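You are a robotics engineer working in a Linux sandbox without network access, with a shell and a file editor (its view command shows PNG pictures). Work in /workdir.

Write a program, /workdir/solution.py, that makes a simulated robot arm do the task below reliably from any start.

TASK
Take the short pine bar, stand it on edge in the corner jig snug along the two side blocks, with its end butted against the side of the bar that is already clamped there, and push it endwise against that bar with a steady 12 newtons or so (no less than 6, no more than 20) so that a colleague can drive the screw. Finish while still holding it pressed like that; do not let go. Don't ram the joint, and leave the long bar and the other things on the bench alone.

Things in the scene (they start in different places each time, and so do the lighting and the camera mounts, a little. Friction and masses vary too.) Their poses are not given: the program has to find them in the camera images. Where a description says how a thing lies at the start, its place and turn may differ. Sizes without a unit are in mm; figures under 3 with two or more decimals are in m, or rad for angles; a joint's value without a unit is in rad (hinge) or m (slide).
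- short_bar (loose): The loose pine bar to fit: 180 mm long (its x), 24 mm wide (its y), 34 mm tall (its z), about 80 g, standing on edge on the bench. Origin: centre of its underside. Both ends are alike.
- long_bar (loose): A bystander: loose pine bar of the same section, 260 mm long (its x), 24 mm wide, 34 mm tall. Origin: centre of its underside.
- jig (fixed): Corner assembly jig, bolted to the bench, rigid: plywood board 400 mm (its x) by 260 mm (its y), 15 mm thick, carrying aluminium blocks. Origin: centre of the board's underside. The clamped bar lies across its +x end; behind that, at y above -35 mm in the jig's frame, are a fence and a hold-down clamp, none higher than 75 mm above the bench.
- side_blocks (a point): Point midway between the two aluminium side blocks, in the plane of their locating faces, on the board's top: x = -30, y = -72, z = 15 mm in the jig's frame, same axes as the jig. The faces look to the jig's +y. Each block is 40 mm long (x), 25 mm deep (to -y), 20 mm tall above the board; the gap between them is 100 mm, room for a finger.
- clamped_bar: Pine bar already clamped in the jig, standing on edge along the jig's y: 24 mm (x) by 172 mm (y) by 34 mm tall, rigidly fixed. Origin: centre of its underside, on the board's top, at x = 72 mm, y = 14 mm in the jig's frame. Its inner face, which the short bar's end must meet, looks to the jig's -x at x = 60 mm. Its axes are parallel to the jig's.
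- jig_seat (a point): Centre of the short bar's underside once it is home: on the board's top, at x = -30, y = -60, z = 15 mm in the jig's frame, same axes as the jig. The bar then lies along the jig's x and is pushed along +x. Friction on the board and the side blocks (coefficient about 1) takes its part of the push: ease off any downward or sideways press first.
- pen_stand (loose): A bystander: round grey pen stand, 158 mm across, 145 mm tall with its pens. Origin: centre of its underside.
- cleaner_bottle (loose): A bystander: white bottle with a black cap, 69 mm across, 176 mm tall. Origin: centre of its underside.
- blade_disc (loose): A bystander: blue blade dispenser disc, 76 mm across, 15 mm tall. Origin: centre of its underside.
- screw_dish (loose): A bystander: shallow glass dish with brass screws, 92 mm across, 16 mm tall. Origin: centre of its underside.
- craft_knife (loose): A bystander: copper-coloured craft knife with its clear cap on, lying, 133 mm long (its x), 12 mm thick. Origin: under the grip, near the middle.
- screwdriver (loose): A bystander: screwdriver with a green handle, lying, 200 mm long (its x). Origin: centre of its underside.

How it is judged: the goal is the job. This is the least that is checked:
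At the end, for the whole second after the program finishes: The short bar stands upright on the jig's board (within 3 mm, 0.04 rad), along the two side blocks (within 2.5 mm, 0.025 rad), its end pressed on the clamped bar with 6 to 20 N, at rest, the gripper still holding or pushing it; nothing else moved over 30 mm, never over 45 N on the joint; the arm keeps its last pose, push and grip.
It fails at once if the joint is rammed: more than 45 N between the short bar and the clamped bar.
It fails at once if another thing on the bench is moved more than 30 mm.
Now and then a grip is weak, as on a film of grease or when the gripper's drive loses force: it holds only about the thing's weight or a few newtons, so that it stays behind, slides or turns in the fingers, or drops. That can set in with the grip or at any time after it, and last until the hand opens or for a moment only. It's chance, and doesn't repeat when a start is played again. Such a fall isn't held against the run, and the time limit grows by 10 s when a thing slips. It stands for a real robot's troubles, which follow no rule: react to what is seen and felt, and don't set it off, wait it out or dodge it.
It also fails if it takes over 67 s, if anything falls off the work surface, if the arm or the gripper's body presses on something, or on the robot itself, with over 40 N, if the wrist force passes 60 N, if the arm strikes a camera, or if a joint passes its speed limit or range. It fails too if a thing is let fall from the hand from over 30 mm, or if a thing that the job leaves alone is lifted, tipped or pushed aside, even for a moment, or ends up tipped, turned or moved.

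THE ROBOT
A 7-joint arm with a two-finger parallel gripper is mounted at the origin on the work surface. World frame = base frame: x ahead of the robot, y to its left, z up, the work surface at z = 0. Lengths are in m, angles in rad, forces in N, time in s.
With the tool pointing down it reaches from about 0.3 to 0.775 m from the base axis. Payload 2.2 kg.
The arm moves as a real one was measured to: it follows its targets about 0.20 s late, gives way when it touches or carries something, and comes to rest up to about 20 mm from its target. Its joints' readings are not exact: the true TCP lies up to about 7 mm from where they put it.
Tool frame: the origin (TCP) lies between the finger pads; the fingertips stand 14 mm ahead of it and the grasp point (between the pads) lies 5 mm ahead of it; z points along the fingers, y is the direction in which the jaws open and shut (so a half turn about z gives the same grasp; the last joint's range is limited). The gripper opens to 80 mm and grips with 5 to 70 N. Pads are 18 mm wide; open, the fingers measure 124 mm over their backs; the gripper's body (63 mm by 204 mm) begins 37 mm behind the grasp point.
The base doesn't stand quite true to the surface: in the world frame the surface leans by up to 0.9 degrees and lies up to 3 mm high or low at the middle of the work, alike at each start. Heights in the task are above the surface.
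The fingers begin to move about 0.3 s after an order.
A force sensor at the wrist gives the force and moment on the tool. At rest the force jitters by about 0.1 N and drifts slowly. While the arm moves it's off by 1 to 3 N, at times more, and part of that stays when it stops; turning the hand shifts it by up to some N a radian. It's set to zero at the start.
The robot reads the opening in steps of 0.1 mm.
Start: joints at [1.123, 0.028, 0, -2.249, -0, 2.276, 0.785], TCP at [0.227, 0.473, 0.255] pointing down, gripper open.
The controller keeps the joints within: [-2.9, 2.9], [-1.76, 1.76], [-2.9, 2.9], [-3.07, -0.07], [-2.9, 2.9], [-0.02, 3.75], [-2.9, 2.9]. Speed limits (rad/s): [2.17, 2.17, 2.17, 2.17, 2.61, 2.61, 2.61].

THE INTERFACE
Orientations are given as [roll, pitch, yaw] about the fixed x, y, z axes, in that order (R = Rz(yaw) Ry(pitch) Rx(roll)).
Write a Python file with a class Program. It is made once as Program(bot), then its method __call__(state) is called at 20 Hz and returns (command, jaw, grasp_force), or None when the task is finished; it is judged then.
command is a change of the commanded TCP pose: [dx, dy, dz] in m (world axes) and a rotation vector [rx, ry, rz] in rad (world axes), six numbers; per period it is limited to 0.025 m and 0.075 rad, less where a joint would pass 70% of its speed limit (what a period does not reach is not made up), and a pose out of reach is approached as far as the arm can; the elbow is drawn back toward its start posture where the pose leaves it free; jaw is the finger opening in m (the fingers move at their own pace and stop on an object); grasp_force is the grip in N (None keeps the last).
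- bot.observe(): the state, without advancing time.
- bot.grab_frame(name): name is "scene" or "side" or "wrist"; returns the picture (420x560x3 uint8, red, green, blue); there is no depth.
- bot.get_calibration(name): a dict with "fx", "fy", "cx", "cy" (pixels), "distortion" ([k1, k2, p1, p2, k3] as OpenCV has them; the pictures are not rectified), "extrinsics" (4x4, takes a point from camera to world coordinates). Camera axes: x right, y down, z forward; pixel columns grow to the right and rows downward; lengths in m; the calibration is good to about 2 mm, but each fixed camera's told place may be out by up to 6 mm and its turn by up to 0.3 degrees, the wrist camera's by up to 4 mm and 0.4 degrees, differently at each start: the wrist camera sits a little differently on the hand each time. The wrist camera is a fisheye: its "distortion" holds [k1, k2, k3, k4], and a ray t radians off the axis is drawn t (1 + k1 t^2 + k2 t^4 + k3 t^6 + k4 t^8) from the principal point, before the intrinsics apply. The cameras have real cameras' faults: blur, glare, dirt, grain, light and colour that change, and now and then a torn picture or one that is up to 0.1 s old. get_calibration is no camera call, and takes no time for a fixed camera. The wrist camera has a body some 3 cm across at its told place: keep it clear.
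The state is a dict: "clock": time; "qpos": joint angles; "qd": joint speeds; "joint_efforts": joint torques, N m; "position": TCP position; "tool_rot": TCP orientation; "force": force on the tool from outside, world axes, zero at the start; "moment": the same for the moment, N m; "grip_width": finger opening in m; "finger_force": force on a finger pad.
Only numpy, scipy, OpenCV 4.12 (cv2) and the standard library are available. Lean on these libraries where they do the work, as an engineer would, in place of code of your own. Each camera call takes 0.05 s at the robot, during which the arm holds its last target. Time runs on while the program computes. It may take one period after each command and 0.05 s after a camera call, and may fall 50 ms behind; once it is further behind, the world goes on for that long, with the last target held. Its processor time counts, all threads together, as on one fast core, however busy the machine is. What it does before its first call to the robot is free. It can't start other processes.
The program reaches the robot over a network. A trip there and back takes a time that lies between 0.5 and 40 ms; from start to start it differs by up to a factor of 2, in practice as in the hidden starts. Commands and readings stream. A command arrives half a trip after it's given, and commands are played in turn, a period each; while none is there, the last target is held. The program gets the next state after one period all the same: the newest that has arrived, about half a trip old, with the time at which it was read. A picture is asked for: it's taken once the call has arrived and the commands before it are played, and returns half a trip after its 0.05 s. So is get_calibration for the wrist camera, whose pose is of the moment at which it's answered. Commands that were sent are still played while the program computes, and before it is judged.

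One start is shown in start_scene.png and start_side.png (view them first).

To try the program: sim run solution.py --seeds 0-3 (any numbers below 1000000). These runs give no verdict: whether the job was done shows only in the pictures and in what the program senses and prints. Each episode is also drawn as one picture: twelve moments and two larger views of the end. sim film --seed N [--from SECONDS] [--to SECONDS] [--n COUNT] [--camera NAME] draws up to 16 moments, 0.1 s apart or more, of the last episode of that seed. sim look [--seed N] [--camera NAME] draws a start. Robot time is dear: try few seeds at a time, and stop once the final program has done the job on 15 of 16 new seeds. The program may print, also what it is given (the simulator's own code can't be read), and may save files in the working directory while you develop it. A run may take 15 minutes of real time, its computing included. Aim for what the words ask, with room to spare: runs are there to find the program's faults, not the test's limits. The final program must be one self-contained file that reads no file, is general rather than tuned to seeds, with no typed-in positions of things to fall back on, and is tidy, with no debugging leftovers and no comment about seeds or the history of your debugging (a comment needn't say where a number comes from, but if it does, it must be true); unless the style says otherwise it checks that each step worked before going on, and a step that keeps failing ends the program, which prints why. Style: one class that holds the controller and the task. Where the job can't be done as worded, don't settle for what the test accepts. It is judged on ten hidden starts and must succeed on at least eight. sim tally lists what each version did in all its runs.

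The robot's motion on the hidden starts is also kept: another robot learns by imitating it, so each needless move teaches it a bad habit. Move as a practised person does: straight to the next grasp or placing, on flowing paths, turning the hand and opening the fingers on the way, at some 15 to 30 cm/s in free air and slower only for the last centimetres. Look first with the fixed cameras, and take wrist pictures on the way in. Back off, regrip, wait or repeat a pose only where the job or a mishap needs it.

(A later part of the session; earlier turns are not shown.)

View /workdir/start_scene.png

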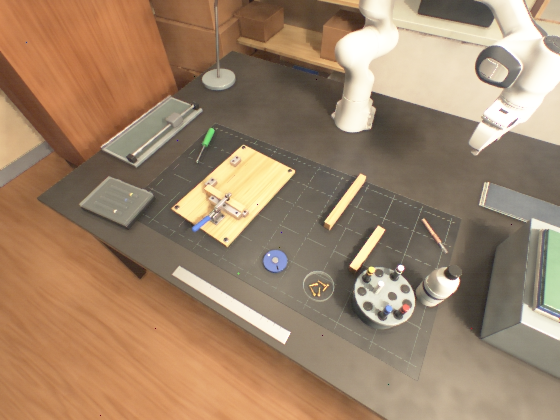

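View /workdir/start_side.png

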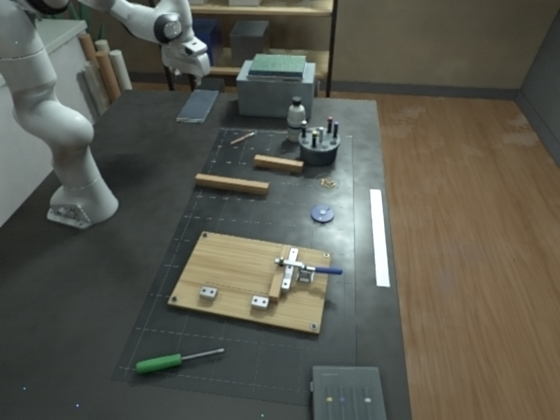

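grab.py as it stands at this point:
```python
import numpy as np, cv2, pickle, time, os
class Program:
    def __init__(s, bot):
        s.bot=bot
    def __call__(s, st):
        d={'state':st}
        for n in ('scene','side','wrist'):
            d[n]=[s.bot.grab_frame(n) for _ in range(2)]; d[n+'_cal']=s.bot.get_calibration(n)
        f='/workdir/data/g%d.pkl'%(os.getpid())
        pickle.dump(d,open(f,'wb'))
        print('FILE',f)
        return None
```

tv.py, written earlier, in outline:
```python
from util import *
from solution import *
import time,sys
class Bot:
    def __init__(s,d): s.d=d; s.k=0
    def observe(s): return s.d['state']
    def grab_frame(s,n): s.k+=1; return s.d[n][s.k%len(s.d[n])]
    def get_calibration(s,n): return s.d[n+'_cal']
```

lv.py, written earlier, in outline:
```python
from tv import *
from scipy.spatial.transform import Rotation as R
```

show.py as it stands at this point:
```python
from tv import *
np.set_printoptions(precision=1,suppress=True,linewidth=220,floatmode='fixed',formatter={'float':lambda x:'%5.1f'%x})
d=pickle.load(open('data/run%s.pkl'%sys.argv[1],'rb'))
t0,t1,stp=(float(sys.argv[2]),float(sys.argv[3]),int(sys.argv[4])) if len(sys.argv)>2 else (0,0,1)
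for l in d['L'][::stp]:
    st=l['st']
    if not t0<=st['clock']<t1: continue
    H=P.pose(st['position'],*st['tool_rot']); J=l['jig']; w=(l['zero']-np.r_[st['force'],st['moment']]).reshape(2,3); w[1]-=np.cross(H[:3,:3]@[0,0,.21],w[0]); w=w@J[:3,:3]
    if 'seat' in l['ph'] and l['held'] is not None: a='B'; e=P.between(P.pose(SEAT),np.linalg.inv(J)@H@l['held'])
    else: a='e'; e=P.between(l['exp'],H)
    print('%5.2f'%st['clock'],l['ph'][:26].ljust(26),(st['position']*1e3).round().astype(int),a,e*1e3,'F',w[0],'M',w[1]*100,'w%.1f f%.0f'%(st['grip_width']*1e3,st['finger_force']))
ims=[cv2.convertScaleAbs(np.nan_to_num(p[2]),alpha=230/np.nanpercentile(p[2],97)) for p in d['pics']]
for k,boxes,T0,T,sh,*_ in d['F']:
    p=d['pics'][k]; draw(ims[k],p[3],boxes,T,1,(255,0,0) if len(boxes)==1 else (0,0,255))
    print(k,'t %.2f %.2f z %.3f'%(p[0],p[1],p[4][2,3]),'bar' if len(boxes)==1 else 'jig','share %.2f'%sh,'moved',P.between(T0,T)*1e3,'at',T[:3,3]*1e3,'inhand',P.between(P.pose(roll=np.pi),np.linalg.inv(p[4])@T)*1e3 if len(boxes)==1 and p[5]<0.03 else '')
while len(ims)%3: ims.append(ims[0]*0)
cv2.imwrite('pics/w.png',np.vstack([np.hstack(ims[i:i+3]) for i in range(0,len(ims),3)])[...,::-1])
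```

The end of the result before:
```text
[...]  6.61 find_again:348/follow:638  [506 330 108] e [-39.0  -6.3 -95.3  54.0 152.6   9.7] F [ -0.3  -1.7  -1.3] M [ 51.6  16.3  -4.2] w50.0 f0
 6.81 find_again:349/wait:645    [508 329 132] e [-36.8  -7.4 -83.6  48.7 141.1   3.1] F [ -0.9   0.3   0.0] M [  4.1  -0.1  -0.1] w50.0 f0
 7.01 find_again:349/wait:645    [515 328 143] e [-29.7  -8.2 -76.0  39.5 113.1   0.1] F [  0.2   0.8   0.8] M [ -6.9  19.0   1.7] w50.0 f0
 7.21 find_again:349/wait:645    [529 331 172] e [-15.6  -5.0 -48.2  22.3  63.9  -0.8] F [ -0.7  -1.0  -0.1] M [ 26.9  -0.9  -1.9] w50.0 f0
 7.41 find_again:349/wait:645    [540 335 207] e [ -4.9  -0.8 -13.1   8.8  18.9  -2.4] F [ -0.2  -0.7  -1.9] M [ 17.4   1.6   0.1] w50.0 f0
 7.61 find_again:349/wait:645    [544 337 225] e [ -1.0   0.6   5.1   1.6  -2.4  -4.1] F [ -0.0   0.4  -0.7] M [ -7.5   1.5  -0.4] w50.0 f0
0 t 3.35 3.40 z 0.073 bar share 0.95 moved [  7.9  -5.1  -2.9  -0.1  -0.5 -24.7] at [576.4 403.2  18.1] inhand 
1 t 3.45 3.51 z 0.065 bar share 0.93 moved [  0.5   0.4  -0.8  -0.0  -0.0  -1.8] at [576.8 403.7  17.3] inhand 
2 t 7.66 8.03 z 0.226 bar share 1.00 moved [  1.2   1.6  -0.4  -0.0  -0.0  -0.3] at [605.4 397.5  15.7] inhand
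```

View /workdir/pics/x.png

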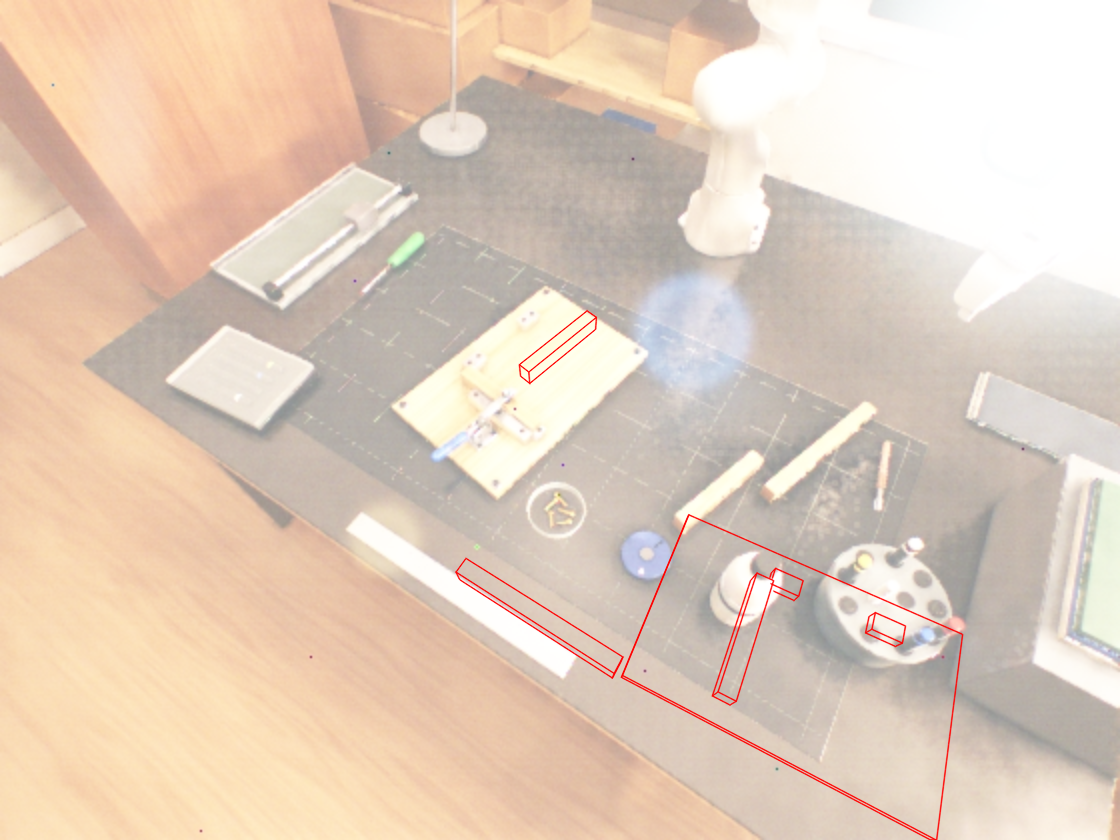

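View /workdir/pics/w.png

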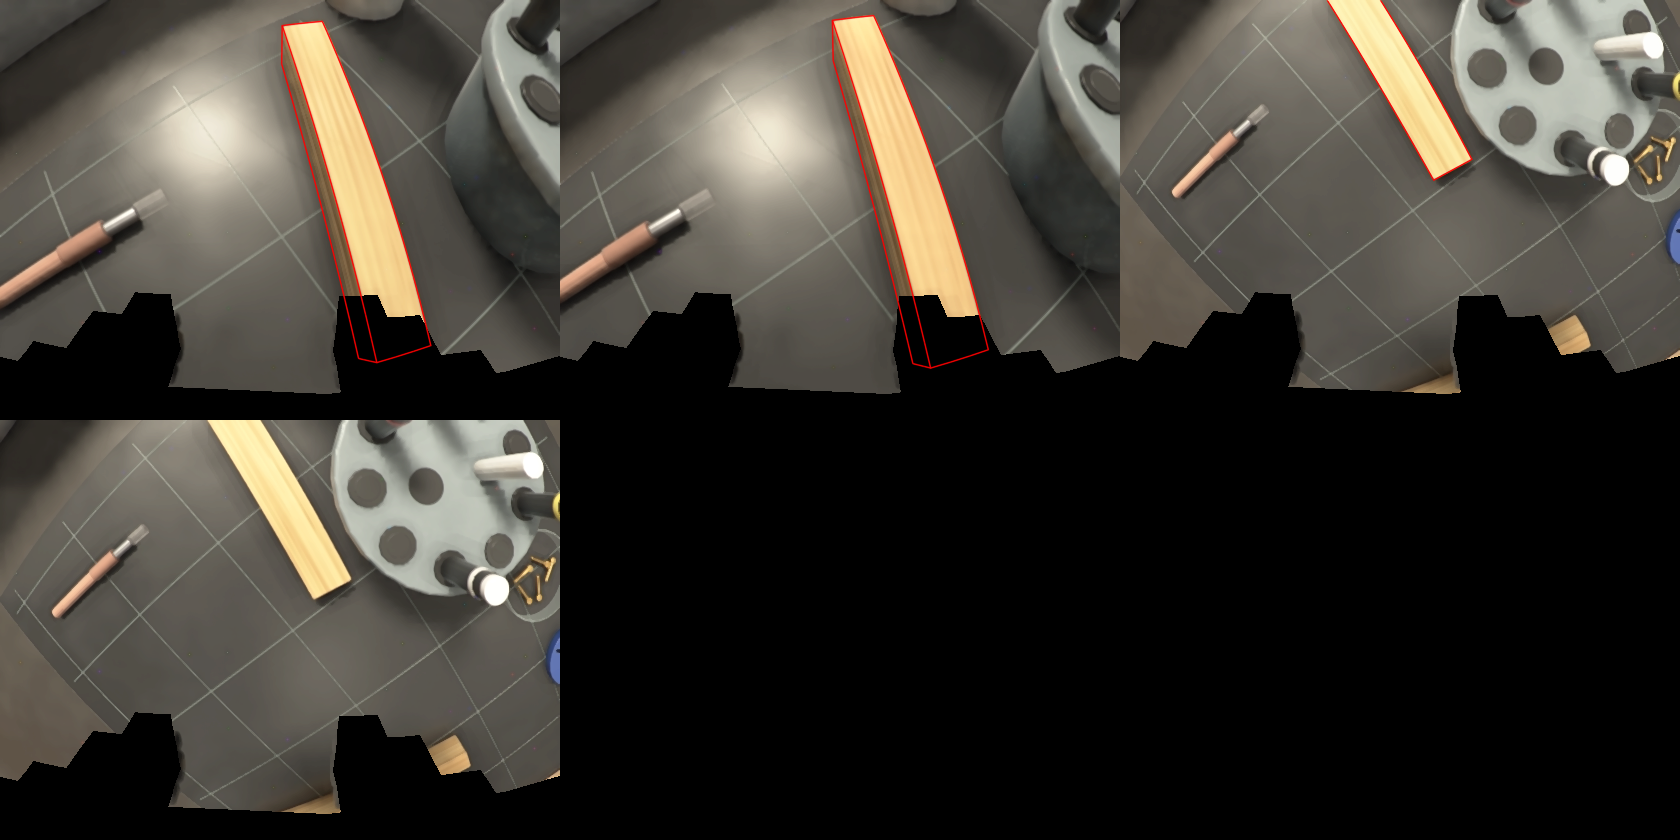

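```bash
cd /workdir && sim run grab.py --seeds 203 > log.txt; mv $(grep -o '/workdir/data/g[0-9]*.pkl' log.txt) data/s1203.pkl; python3 -c "
from tv import *
np.set_printoptions(precision=2,suppress=True,linewidth=200)
d=pickle.load(open('data/run108.pkl','rb'))
for l in d['L'][::4]:
    st=l['st']
    if st['clock']<4.5: print('%.2f'%st['clock'],np.array(st['qpos']),np.array(st['qd']))
d=load(1203); P=Program(Bot(d)); v=P.fixed_views()
try: P.survey(); print('ok')
except Failure as e: print(e)
cv2.imwrite('pics/x.png',np.vstack([np.hstack([x[0] for x in v]),cv2.resize(np.hstack([np.dstack([P.wood_map(x,.015)*255]*3) for x in v]),(1120,340))])[...,::-1].astype(np.uint8))
from lv import start
P=Program(Bot(start(265))); P.survey(); print(P.tall_things, P.bar[:2,3],P.yaw_of(P.bar),P.yaw_of(P.jig),P.jig[:2,3])
"; python3 show.py 214 2 25 4
```

View /workdir/pics/x.png

```text
0.00 [ 1.12  0.03  0.   -2.25  0.    2.28  0.79] [ 0.  0. -0. -0. -0.  0. -0.]
1.10 [ 1.12  0.03 -0.   -2.26 -0.    2.28  0.79] [-0.02 -0.   -0.01 -0.04  0.    0.07 -0.01]
1.30 [ 1.11  0.03 -0.01 -2.27 -0.    2.32  0.77] [-0.12  0.   -0.12 -0.14 -0.    0.35 -0.18]
1.50 [ 1.07  0.03 -0.05 -2.32  0.    2.43  0.71] [-0.26  0.   -0.22 -0.29  0.    0.81 -0.35]
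1.70 [ 1.01  0.04 -0.09 -2.38  0.02  2.63  0.62] [-0.32  0.11 -0.18 -0.33  0.48  1.1  -0.66]
1.90 [ 0.94  0.08 -0.1  -2.43  0.21  2.85  0.42] [-0.43  0.34  0.16 -0.11  1.48  1.07 -1.47]
2.10 [ 0.8   0.15  0.01 -2.43  0.55  3.02  0.09] [-0.91  0.29  0.92  0.1   1.77  0.61 -1.75]
2.30 [ 0.58  0.21  0.24 -2.38  0.89  3.11 -0.27] [-1.24  0.36  1.26  0.34  1.6   0.39 -1.78]
2.50 [ 0.32  0.31  0.51 -2.3   1.18  3.2  -0.62] [-1.41  0.61  1.45  0.38  1.12  0.55 -1.63]
2.70 [ 0.05  0.47  0.78 -2.24  1.25  3.34 -0.83] [-1.07  0.98  1.06  0.17 -0.43  0.73 -0.28]
2.90 [-0.08  0.65  0.89 -2.22  1.09  3.45 -0.81] [-0.36  0.74  0.19  0.06 -0.97  0.4   0.35]
3.10 [-0.12  0.77  0.91 -2.22  0.91  3.52 -0.71] [-0.11  0.49 -0.    0.02 -0.83  0.3   0.57]
3.30 [-0.14  0.85  0.9  -2.21  0.75  3.57 -0.6 ] [-0.04  0.33 -0.12  0.02 -0.78  0.19  0.54]
3.61 [-0.15  0.93  0.85 -2.2   0.56  3.61 -0.47] [-0.01  0.17 -0.12  0.08 -0.34  0.07  0.24]
3.81 [-0.15  0.95  0.82 -2.18  0.46  3.63 -0.39] [-0.    0.1  -0.18  0.1  -0.64  0.1   0.47]
4.01 [-0.15  0.97  0.78 -2.16  0.33  3.65 -0.3 ] [-0.    0.09 -0.18  0.1  -0.6   0.07  0.41]
4.21 [-0.15  0.99  0.75 -2.14  0.22  3.66 -0.23] [ 0.    0.06 -0.14  0.08 -0.45  0.05  0.36]
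4.41 [-0.15  0.99  0.73 -2.13  0.15  3.67 -0.16] [ 0.    0.01 -0.11  0.03 -0.32  0.01  0.32]
the fixed cameras do not show the jig and both bars
[(array([0.79, 0.4 ]), 0.079, 0.075), (array([0.79, 0.4 ]), 0.07, 0.145), (array([0.61, 0.47]), 0.0345, 0.14), (array([0.61, 0.47]), 0.018, 0.176)] [0.57 0.07] 0.06020726376957449 -2.9902874208524546 [ 0.51 -0.21]
 2.10 pick:176/follow:638        [405 366 211] e [-10.2  -1.9   1.6  -8.6   0.0  70.4] F [ -0.9   0.0  -1.1] M [ -4.1 -14.3   0.7] w50.0 f0
 2.30 pick:176/follow:638        [443 344 202] e [-13.0  -0.9   2.1  -8.7   0.9  70.3] F [ -0.7  -1.2   1.2] M [ 20.7 -10.4   1.5] w50.0 f0
 2.50 pick:176/follow:638        [485 321 193] e [-15.3   0.3   4.0  -6.3  -3.2  68.4] F [ -1.6  -1.7   0.6] M [ 30.8 -28.8   1.8] w50.0 f0
 2.70 pick:176/follow:638        [530 296 181] e [-14.8  -0.4   9.5  -3.7  -8.6  51.3] F [ -1.9  -1.2  -0.5] M [ 23.1 -31.9   2.3] w50.0 f0
 2.90 pick:176/follow:638        [570 272 158] e [ -8.7  -5.5  13.1  -4.8  -7.1  14.4] F [ -3.3   0.2  -1.0] M [ -2.8 -55.5   3.8] w50.0 f0
 3.10 pick:176/follow:638        [593 258 124] e [ -5.7  -8.7  17.1 -13.4   3.4  15.0] F [ -1.8  -0.6  -0.5] M [ 15.1 -22.4   2.4] w50.0 f0
 3.40 pick:176/follow:638        [601 261  82] e [ -4.5  -5.0   0.3 -16.5   8.2  16.6] F [ -1.9  -0.0   1.2] M [ -3.5 -27.7   0.6] w50.0 f0
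 3.60 pick:176/follow:638        [604 266  67] e [ -4.0  -0.7   3.3 -12.2   5.9   8.8] F [ -2.0  -0.8  -1.1] M [ 10.6 -31.3   1.3] w50.0 f0
 3.80 pick:176/follow:638        [605 268  50] e [ -3.5   0.4   1.9  -5.1   7.2   7.6] F [ -1.9   0.1  -0.2] M [ -4.7 -29.3   1.5] w50.0 f0
 4.00 pick:176/follow:638        [606 268  35] e [ -2.6   0.2  -0.2   2.7   8.8   4.6] F [ -1.4   0.3  -0.8] M [ -6.8 -19.5   1.0] w50.0 f0
 4.20 pick:182/close:282/wait:64 [607 268  27] e [ -1.5   0.5  -1.8   8.0   8.5   3.6] F [ -1.3  -0.6  -0.4] M [ 10.5 -16.3   0.3] w50.0 f0
 4.40 pick:182/close:282/wait:64 [608 268  25] e [ -0.2   0.5  -1.2   2.0   3.5  -0.7] F [ -1.5   0.0   0.1] M [ -1.0 -22.8   1.9] w50.0 f0
 4.60 pick:182/close:282/wait:64 [609 269  25] e [  0.4   1.3   0.1  -6.2  -3.0  -5.5] F [ -1.8  -0.3  -0.2] M [  3.4 -28.6   1.8] w43.8 f0
 4.80 pick:182/close:282/wait:64 [609 270  25] e [  0.3   2.1  -0.1  -4.9  -3.9  -1.6] F [ -1.4  -0.4  -0.4] M [  2.1 -23.2   0.8] w24.3 f1
 5.00 carry:202                  [610 269  25] e [  1.4   0.9  -3.3   3.9  -2.2  -3.9] F [ -0.5  -0.5   1.2] M [ 15.9  -7.3   1.6] w23.8 f50
 5.20 carry:202                  [612 267  31] e [  3.9  -0.9 -23.6   0.6  -6.7   0.8] F [  0.3   1.2   0.6] M [-19.8   6.4  -2.1] w23.8 f50
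 5.46 carry:202                  [616 269  65] e [  7.4   2.6 -17.9  -6.6 -12.2  -7.6] F [ -1.8  -0.1   1.4] M [  2.0 -36.2  -0.3] w23.8 f50
 5.66 carry:202                  [617 268 105] e [  8.7  12.1  -8.8  -5.4 -13.3 -23.3] F [  0.3  -0.6  -1.6] M [  2.1   6.1   0.2] w23.8 f50
 5.86 carry:202                  [618 247 136] e [ 10.6  19.4  -0.9  -0.5 -16.2 -38.1] F [  0.3  -1.5  -0.7] M [ 30.0   6.3   0.1] w23.8 f50
 6.06 carry:202                  [616 199 150] e [ 11.2  18.1   0.8  -0.8  -9.3 -50.1] F [ -0.4  -0.5   0.7] M [ 15.4  -9.1   0.1] w23.8 f50
 6.26 carry:202                  [613 139 154] e [ 10.5  11.0   0.5  -0.3  -3.0 -55.9] F [ -0.4   1.7  -0.2] M [-25.2 -12.2  -1.5] w23.8 f50
 6.46 carry:202                  [609  81 153] e [  8.0   8.6  -1.4   1.9  -1.0 -56.2] F [ -1.2  -0.6   0.1] M [ 12.1 -26.0  -0.1] w23.8 f50
 6.66 carry:202                  [604  26 153] e [  5.5   9.2  -1.7   4.3  -0.9 -52.8] F [  1.5   0.8   0.8] M [-18.6  29.7   0.0] w23.8 f50
 6.86 carry:202                  [599 -30 154] e [  3.3   9.3  -0.1   5.3  -1.9 -47.2] F [  0.2   0.4  -1.0] M [-11.6   4.6  -0.2] w23.8 f50
 7.06 carry:202                  [594 -86 154] e [ -0.1   7.0   5.6   5.1  -1.8 -39.1] F [  0.9   0.4  -1.4] M [ -6.5  17.7  -0.3] w23.8 f50
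 7.31 carry:202                  [ 586 -144  139] e [ -6.8  -2.6  11.0   4.5   1.3 -16.2] F [ -0.1   2.6  -0.7] M [-41.2  -6.3  -1.5] w23.8 f50
 7.51 carry:202                  [ 587 -163  119] e [ -7.5  -2.9  10.1   3.1   3.4  -5.1] F [  1.6  -0.7  -0.6] M [ 10.7  37.4  -0.3] w23.8 f50
 7.76 carry:202                  [ 592 -168   91] e [ -4.5  -0.1   4.9   0.3   4.3  -6.5] F [ -1.5  -1.3   0.7] M [ 23.2 -30.6   0.7] w23.8 f50
 7.96 carry:202                  [ 594 -166   74] e [ -2.4   3.5   2.9   2.9   4.1  -5.2] F [ -0.3  -0.7   0.0] M [ 11.4  -4.7  -0.6] w23.8 f50
 8.16 carry:202                  [ 595 -166   61] e [ -1.4   4.4   2.6   5.7   2.2  -3.2] F [  0.2   0.2   0.1] M [ -2.7   2.1  -0.1] w23.8 f50
 8.36 seat:229/change_grip:242/s [ 595 -167   51] B [-28.3  39.7  11.0   6.7   0.0  -4.0] F [ -0.2   0.7  -0.4] M [-12.3  -5.5   0.9] w23.8 f50
 8.56 seat:229/change_grip:242/s [ 596 -168   45] B [-27.9  38.2   5.3   7.0   0.6  -3.3] F [ -0.0   0.1  -0.2] M [  0.1  -2.4  -0.6] w23.8 f50
 8.76 seat:229/change_grip:243/r [ 597 -169   43] B [-27.0  37.3   2.8   6.0  -0.6  -3.5] F [ -0.4   0.5  -1.4] M [ -7.2 -20.0   1.0] w23.8 f50
 8.96 seat:229/change_grip:243/r [ 597 -169   43] e [ -0.0   0.0  -0.0   0.0  -0.0   0.0] F [  0.2   0.5  -1.4] M [ -9.9 -12.4   1.1] w23.8 f50
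 9.16 seat:229/change_grip:243/r [ 597 -169   43] e [  0.5  -0.2   0.2  -0.8  -2.6   0.0] F [  0.4   0.5  -1.5] M [-10.3 -12.4   1.5] w23.8 f50
 9.36 seat:229/change_grip:243/r [ 598 -169   43] e [  1.5  -0.1   0.4  -1.2  -4.2  -0.0] F [  0.2   0.5  -0.9] M [ -8.7  -4.7   0.2] w34.5 f0
 9.56 seat:229/change_grip:243/r [ 596 -171   42] e [  7.5   0.4  -0.6  -1.9  -5.4  -0.2] F [ -0.7   0.8  -1.4] M [-16.7 -19.3  -0.2] w49.4 f0
 9.76 seat:229/change_grip:243/r [ 584 -176   38] e [ 10.6  -0.9  -4.0  -2.8  -4.5   0.2] F [ -0.3   0.6  -1.2] M [-11.2 -14.2   0.2] w50.0 f0
 9.96 seat:229/change_grip:243/r [ 564 -181   37] e [  9.9  -2.3  -4.8  -2.0  -3.3   0.0] F [ -0.1   0.1  -1.3] M [ -1.9 -10.8  -0.1] w50.0 f0
10.16 seat:229/change_grip:243/r [ 545 -185   38] e [  6.1  -2.5  -3.7  -0.9  -2.9   0.2] F [ -0.5   0.1  -1.6] M [ -1.8 -21.4   0.6] w50.0 f0
10.36 seat:229/change_grip:243/r [ 531 -187   40] e [ -0.4  -2.2  -1.7  -0.3  -1.7  -0.3] F [  0.6   0.8   0.6] M [-14.9   9.7  -0.4] w50.0 f0
10.56 seat:229/change_grip:243/r [ 528 -186   42] e [ -1.3  -0.8   1.0  -0.4  -1.5   1.1] F [  0.3   0.9   1.2] M [-19.3   5.2   0.2] w50.0 f0
10.76 seat:229/change_grip:243/r [ 528 -186   43] e [ -0.7  -0.7   1.6  -1.0  -2.2   2.0] F [  0.1   0.5   1.0] M [-11.6   4.8   0.3] w43.8 f0
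10.96 seat:229/change_grip:243/r [ 528 -186   43] e [ -0.5  -0.7   1.6  -1.4  -2.0   2.9] F [  0.1   0.1   1.1] M [ -5.8   0.9   2.6] w24.3 f0
11.21 seat:229/change_grip:245/f [ 528 -186   43] B [-27.7  34.1   0.3  -2.0  -0.0   7.9] F [  0.3   0.4   1.1] M [ -9.4   3.2  -0.2] w23.7 f50
11.41 seat:229/change_grip:245/f [ 533 -188   43] B [-23.9  30.9   0.7  -2.0   0.6   6.4] F [  0.6  -0.1   1.5] M [ -1.5  13.4  -0.3] w23.7 f50
11.61 seat:229/change_grip:245/f [ 543 -199   46] B [-15.4  18.6   2.8  -3.3  -0.1  -1.7] F [  0.7   1.2   2.1] M [-24.6  16.3  -0.1] w23.7 f50
11.81 seat:230/set_down:252/feel [ 552 -208   47] B [ -8.7   7.7   3.5  -4.7  -4.0  -5.0] F [ -0.6   0.7   1.4] M [-11.4  -6.7   0.6] w23.7 f50
12.01 seat:233/feel:269          [ 554 -208   43] B [ -7.3   6.8   0.2  -1.6  -4.2  -2.9] F [  0.6   0.6  -0.9] M [ -6.6  -8.1  -0.0] w23.7 f50
12.21 seat:233/feel:269          [ 555 -209   43] B [ -6.5   6.4   0.2   1.2  -2.1  -0.2] F [  0.8  -0.0   0.1] M [ -3.3   8.5   0.5] w23.7 f50
12.41 seat:233/feel:269          [ 556 -212   43] B [ -6.2   2.7   0.1   0.3  -4.6  -1.1] F [  0.5  -0.2  -1.5] M [ -9.7  -9.2   3.9] w23.7 f50
12.61 seat:233/feel:269          [ 556 -214   43] B [ -6.3   0.8   0.2   2.6  -2.6   3.1] F [  0.7  -2.9  -2.0] M [-11.4 -10.8 -17.1] w23.7 f50
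12.81 seat:233/feel:269          [ 556 -215   43] B [ -6.3   0.2   0.2   2.8  -2.2   8.9] F [  0.4  -4.1  -2.3] M [-11.2 -12.3 -23.3] w23.7 f50
13.01 seat:234/feel:269          [ 556 -215   43] B [ -6.4   0.1   0.2   2.5  -2.0  12.1] F [  0.4  -5.4  -2.2] M [ -8.9 -13.4   0.9] w23.7 f50
13.21 seat:234/feel:269          [ 556 -215   43] B [ -6.0   0.2   0.2   2.1  -0.9  12.5] F [  1.9  -3.9  -1.7] M [ -7.8  -7.2   1.6] w23.7 f50
13.41 seat:234/feel:269          [ 560 -214   43] B [ -2.2   0.3   0.2   0.2  -2.6  12.8] F [  2.1  -2.7  -1.7] M [ -6.8   0.4   5.2] w23.7 f50
13.61 seat:234/feel:269          [ 563 -213   43] B [  0.5   0.4   0.3   2.2   1.1  12.8] F [  5.7  -1.4  -2.5] M [ -7.7   8.7   2.1] w23.7 f50
13.81 seat:234/feel:269          [ 563 -213   44] B [  0.6   0.4   0.4   4.1   4.1  12.9] F [  8.1  -2.6  -3.3] M [ -1.0  18.1   0.8] w23.7 f50
14.01 seat:234/feel:269          [ 563 -213   44] B [  0.7   0.4   0.4   4.1   4.0  13.0] F [ 10.2  -2.5  -3.2] M [ -0.6  19.9   0.6] w23.7 f50
14.21 seat:234/feel:269          [ 563 -213   44] B [  0.8   0.4   0.4   4.1   3.8  13.0] F [ 11.8  -2.3  -3.0] M [ -1.8  18.7   0.3] w23.7 f50
14.41 seat:234/feel:269          [ 563 -213   44] B [  0.8   0.4   0.4   4.0   3.8  13.1] F [ 13.4  -2.4  -3.6] M [ -2.0  18.4  -0.4] w23.7 f50
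14.61 seat:234/feel:269          [ 563 -213   44] B [  0.9   0.4   0.5   3.6   2.9  13.1] F [ 14.7  -2.6  -3.6] M [ -4.7  15.4  -1.2] w23.7 f50
14.81 seat:234/feel:269          [ 563 -213   44] B [  0.9   0.5   0.5  -0.3  -3.5  13.0] F [ 13.1  -0.9  -1.9] M [-12.0   3.0  -1.3] w23.7 f50
15.01 seat:234/feel:269          [ 563 -213   44] B [  0.9   0.5   0.5   1.0  -4.3  13.0] F [ 13.0  -1.5  -2.0] M [  2.2  -4.9  -0.8] w23.7 f50
0 t 3.10 3.15 z 0.124 bar share 0.93 moved [  6.4   3.1  -0.2  -0.1  -0.2 -10.8] at [551.3 314.2  20.8] inhand 
1 t 3.25 3.30 z 0.098 bar share 0.79 moved [ -0.5   1.1  -1.5   0.0   0.0   0.3] at [550.8 315.3  19.3] inhand 
2 t 5.20 5.26 z 0.031 bar share 0.90 moved [ -1.7  -0.2   0.8   0.0   0.0   0.0] at [553.6 313.4  26.5] inhand [-75.3   1.2   3.9  -0.0  -4.5   0.0]
3 t 7.21 7.26 z 0.147 jig share 0.61 moved [ -3.2 -13.3   1.6  -0.2  -0.8 -36.5] at [551.8 -218.2  39.1] inhand 
3 t 7.21 7.26 z 0.147 jig share 0.74 moved [  6.1   1.4  -0.1  -0.0  -0.0  -2.0] at [558.0 -216.8  39.0] inhand 
3 t 7.21 7.26 z 0.147 jig share 0.72 moved [ -0.0   0.2  -0.0  -1.2  -3.6   0.1] at [557.9 -216.6  39.0] inhand 
4 t 7.66 7.71 z 0.102 jig share 0.87 moved [  0.1  -0.3  -2.0   0.0   0.3  15.6] at [558.0 -216.9  37.0] inhand 
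4 t 7.66 7.71 z 0.102 jig share 0.87 moved [ -0.0  -0.0   0.0   0.0   0.0   0.4] at [558.0 -217.0  37.0] inhand 
5 t 11.01 11.06 z 0.043 jig share 0.85 moved [  0.4   1.2  -0.3  -0.0  -0.2  -7.9] at [558.4 -215.8  36.7] inhand 
5 t 11.01 11.06 z 0.043 jig share 0.85 moved [  0.0   0.0  -0.0  -0.0  -0.0  -0.3] at [558.4 -215.8  36.7] inhand
```

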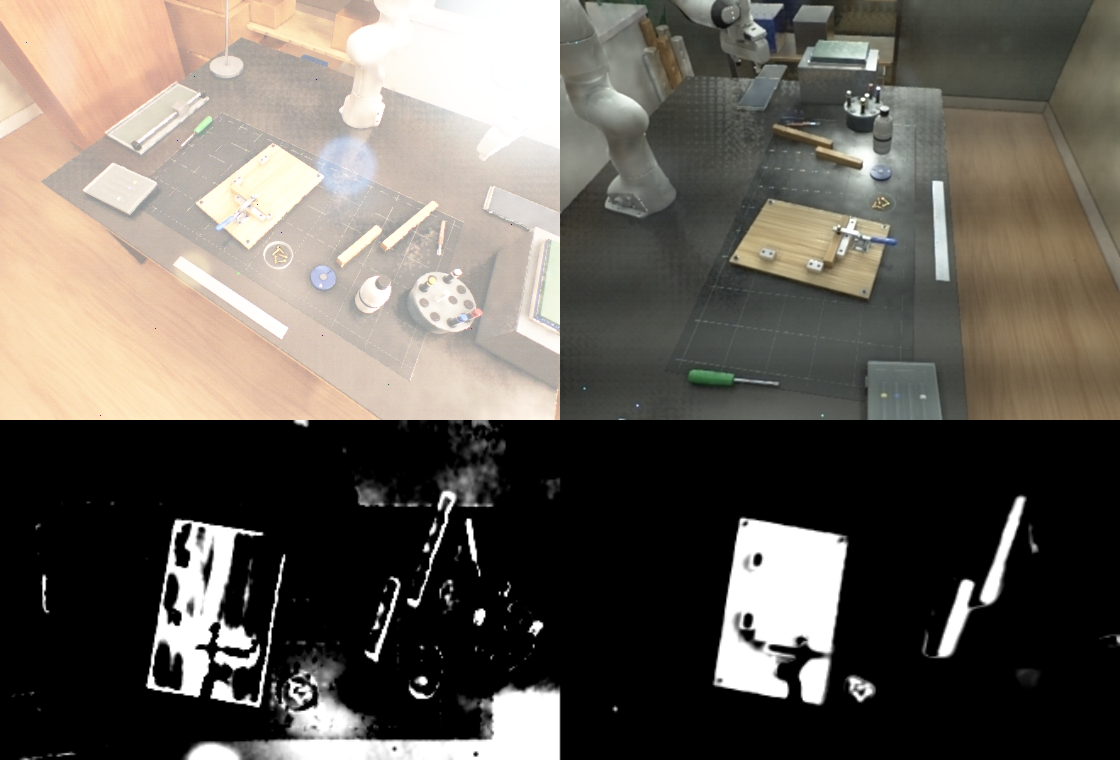

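```bash
cd /workdir && cat > sv.py <<'P'
from lv import *
for i in SEEDS+[1203]:
    d=start(i); P=Program(Bot(d)); v=P.fixed_views(); out=[]
    for k in ((0,1) if not 200<=i<300 else (0,)):
        wood=P.wood_map(v[k],0.015); j=P.match(wood,P.board_templates,0.0)
        ev=[sum((wood*P.map_footprint(b,T,0.0)).sum() for b in (*BLOCKS,CLAMP)) for T in (j,j@P.pose(yaw=np.pi))]
        sh=[P.fit_fixed(v,JIG,T,P.free(0.018,0.018,yaw=0.07),0.03) for T in (j,j@P.pose(yaw=np.pi))]
        jig=sh[0][0]
        wood = P.wood_map(v[k], 0.7 * BAR_H) * (1 - P.map_footprint(BOARD, jig, 0.008))
        lb,s1=P.find_bar(v, wood, LONG_BAR, P.long_templates); wood *= 1 - P.map_footprint(LONG_BAR[0], lb, 0.012)
        b,s2=P.find_bar(v, wood, SHORT_BAR, P.short_templates)
        out.append('ev %.2f jig %.2f/%.2f long %.2f short %.2f at %.3f %.3f'%(ev[0]/ev[1],sh[0][1],sh[1][1],s1,s2,*b[:2,3]))
    if not 200<=i<300 or ev[0]/ev[1]>.85 or min(sh[0][1],s1,s2)<.6: print(i,*out,sep=' | ')
P
python3 sv.py; python3 -c "
import cv2,numpy as np
cv2.imwrite('pics/x.png',np.hstack([cv2.resize(cv2.imread('looks/scene_%d.png'%i)[100:330,170:470],None,fx=2,fy=2) for i in (265,219,209)]))"
```

View /workdir/pics/x.png

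```text
0 | ev 0.73 jig 0.87/0.68 long 1.00 short 1.00 at 0.441 0.413 | ev 0.53 jig 0.86/0.69 long 0.98 short 1.00 at 0.441 0.413
1 | ev 0.80 jig 0.97/0.65 long 1.00 short 1.00 at 0.420 0.360 | ev 0.67 jig 0.96/0.65 long 1.00 short 1.00 at 0.420 0.360
2 | ev 0.74 jig 0.85/0.69 long 0.93 short 0.96 at 0.421 0.316 | ev 0.59 jig 0.83/0.67 long 0.93 short 0.96 at 0.421 0.316
3 | ev 0.78 jig 0.87/0.65 long 0.95 short 1.00 at 0.578 0.187 | ev 0.64 jig 0.89/0.63 long 0.95 short 1.00 at 0.578 0.188
4 | ev 0.60 jig 0.86/0.62 long 0.95 short 0.93 at 0.454 0.223 | ev 0.73 jig 0.87/0.62 long 0.95 short 0.93 at 0.454 0.223
5 | ev 0.72 jig 0.92/0.79 long 1.00 short 1.00 at 0.465 0.148 | ev 0.64 jig 0.93/0.78 long 1.00 short 0.98 at 0.465 0.148
6 | ev 0.66 jig 0.92/0.78 long 0.98 short 0.89 at 0.499 0.223 | ev 0.44 jig 0.91/0.78 long 0.98 short 1.00 at 0.499 0.224
7 | ev 0.67 jig 0.86/0.63 long 0.98 short 0.98 at 0.384 0.311 | ev 0.62 jig 0.86/0.66 long 1.00 short 0.98 at 0.384 0.311
8 | ev 0.77 jig 0.85/0.72 long 0.88 short 0.84 at 0.540 0.096 | ev 0.67 jig 0.86/0.73 long 0.88 short 0.89 at 0.537 0.088
9 | ev 0.79 jig 0.92/0.72 long 0.91 short 0.96 at 0.550 0.116 | ev 0.58 jig 0.92/0.72 long 0.93 short 0.98 at 0.550 0.116
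10 | ev 0.66 jig 0.92/0.68 long 0.98 short 1.00 at 0.455 0.312 | ev 0.44 jig 0.95/0.71 long 1.00 short 0.89 at 0.448 0.316
11 | ev 0.70 jig 0.90/0.67 long 1.00 short 1.00 at 0.570 0.215 | ev 0.48 jig 0.90/0.69 long 0.98 short 1.00 at 0.570 0.216
12 | ev 0.77 jig 0.95/0.79 long 0.95 short 0.84 at 0.592 0.370 | ev 0.51 jig 0.95/0.78 long 0.98 short 0.86 at 0.591 0.371
13 | ev 0.74 jig 0.93/0.71 long 0.93 short 1.00 at 0.476 0.250 | ev 0.53 jig 0.93/0.72 long 0.93 short 1.00 at 0.476 0.251
14 | ev 0.65 jig 0.92/0.80 long 0.98 short 0.98 at 0.562 0.100 | ev 0.60 jig 0.94/0.81 long 0.98 short 0.98 at 0.562 0.100
15 | ev 0.67 jig 0.93/0.72 long 1.00 short 1.00 at 0.480 0.025 | ev 0.61 jig 0.92/0.73 long 1.00 short 1.00 at 0.480 0.025
108 | ev 0.71 jig 0.85/0.61 long 0.98 short 1.00 at 0.569 0.408 | ev 0.53 jig 0.86/0.61 long 0.98 short 0.82 at 0.577 0.427
203 | ev 0.27 jig 0.36/0.35 long 0.31 short 0.44 at 0.467 -0.092
205 | ev 0.88 jig 0.83/0.58 long 0.93 short 1.00 at 0.450 0.029
210 | ev 0.86 jig 0.86/0.64 long 0.96 short 0.95 at 0.416 0.191
253 | ev 1.16 jig 0.74/0.64 long 0.93 short 1.00 at 0.489 0.213
265 | ev 1.21 jig 0.89/0.66 long 0.77 short 0.80 at 0.572 0.067
1203 | ev 0.25 jig 0.58/0.62 long 0.49 short 0.44 at 0.908 -0.111 | ev 0.62 jig 0.86/0.60 long 1.00 short 0.89 at 0.593 0.273
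```

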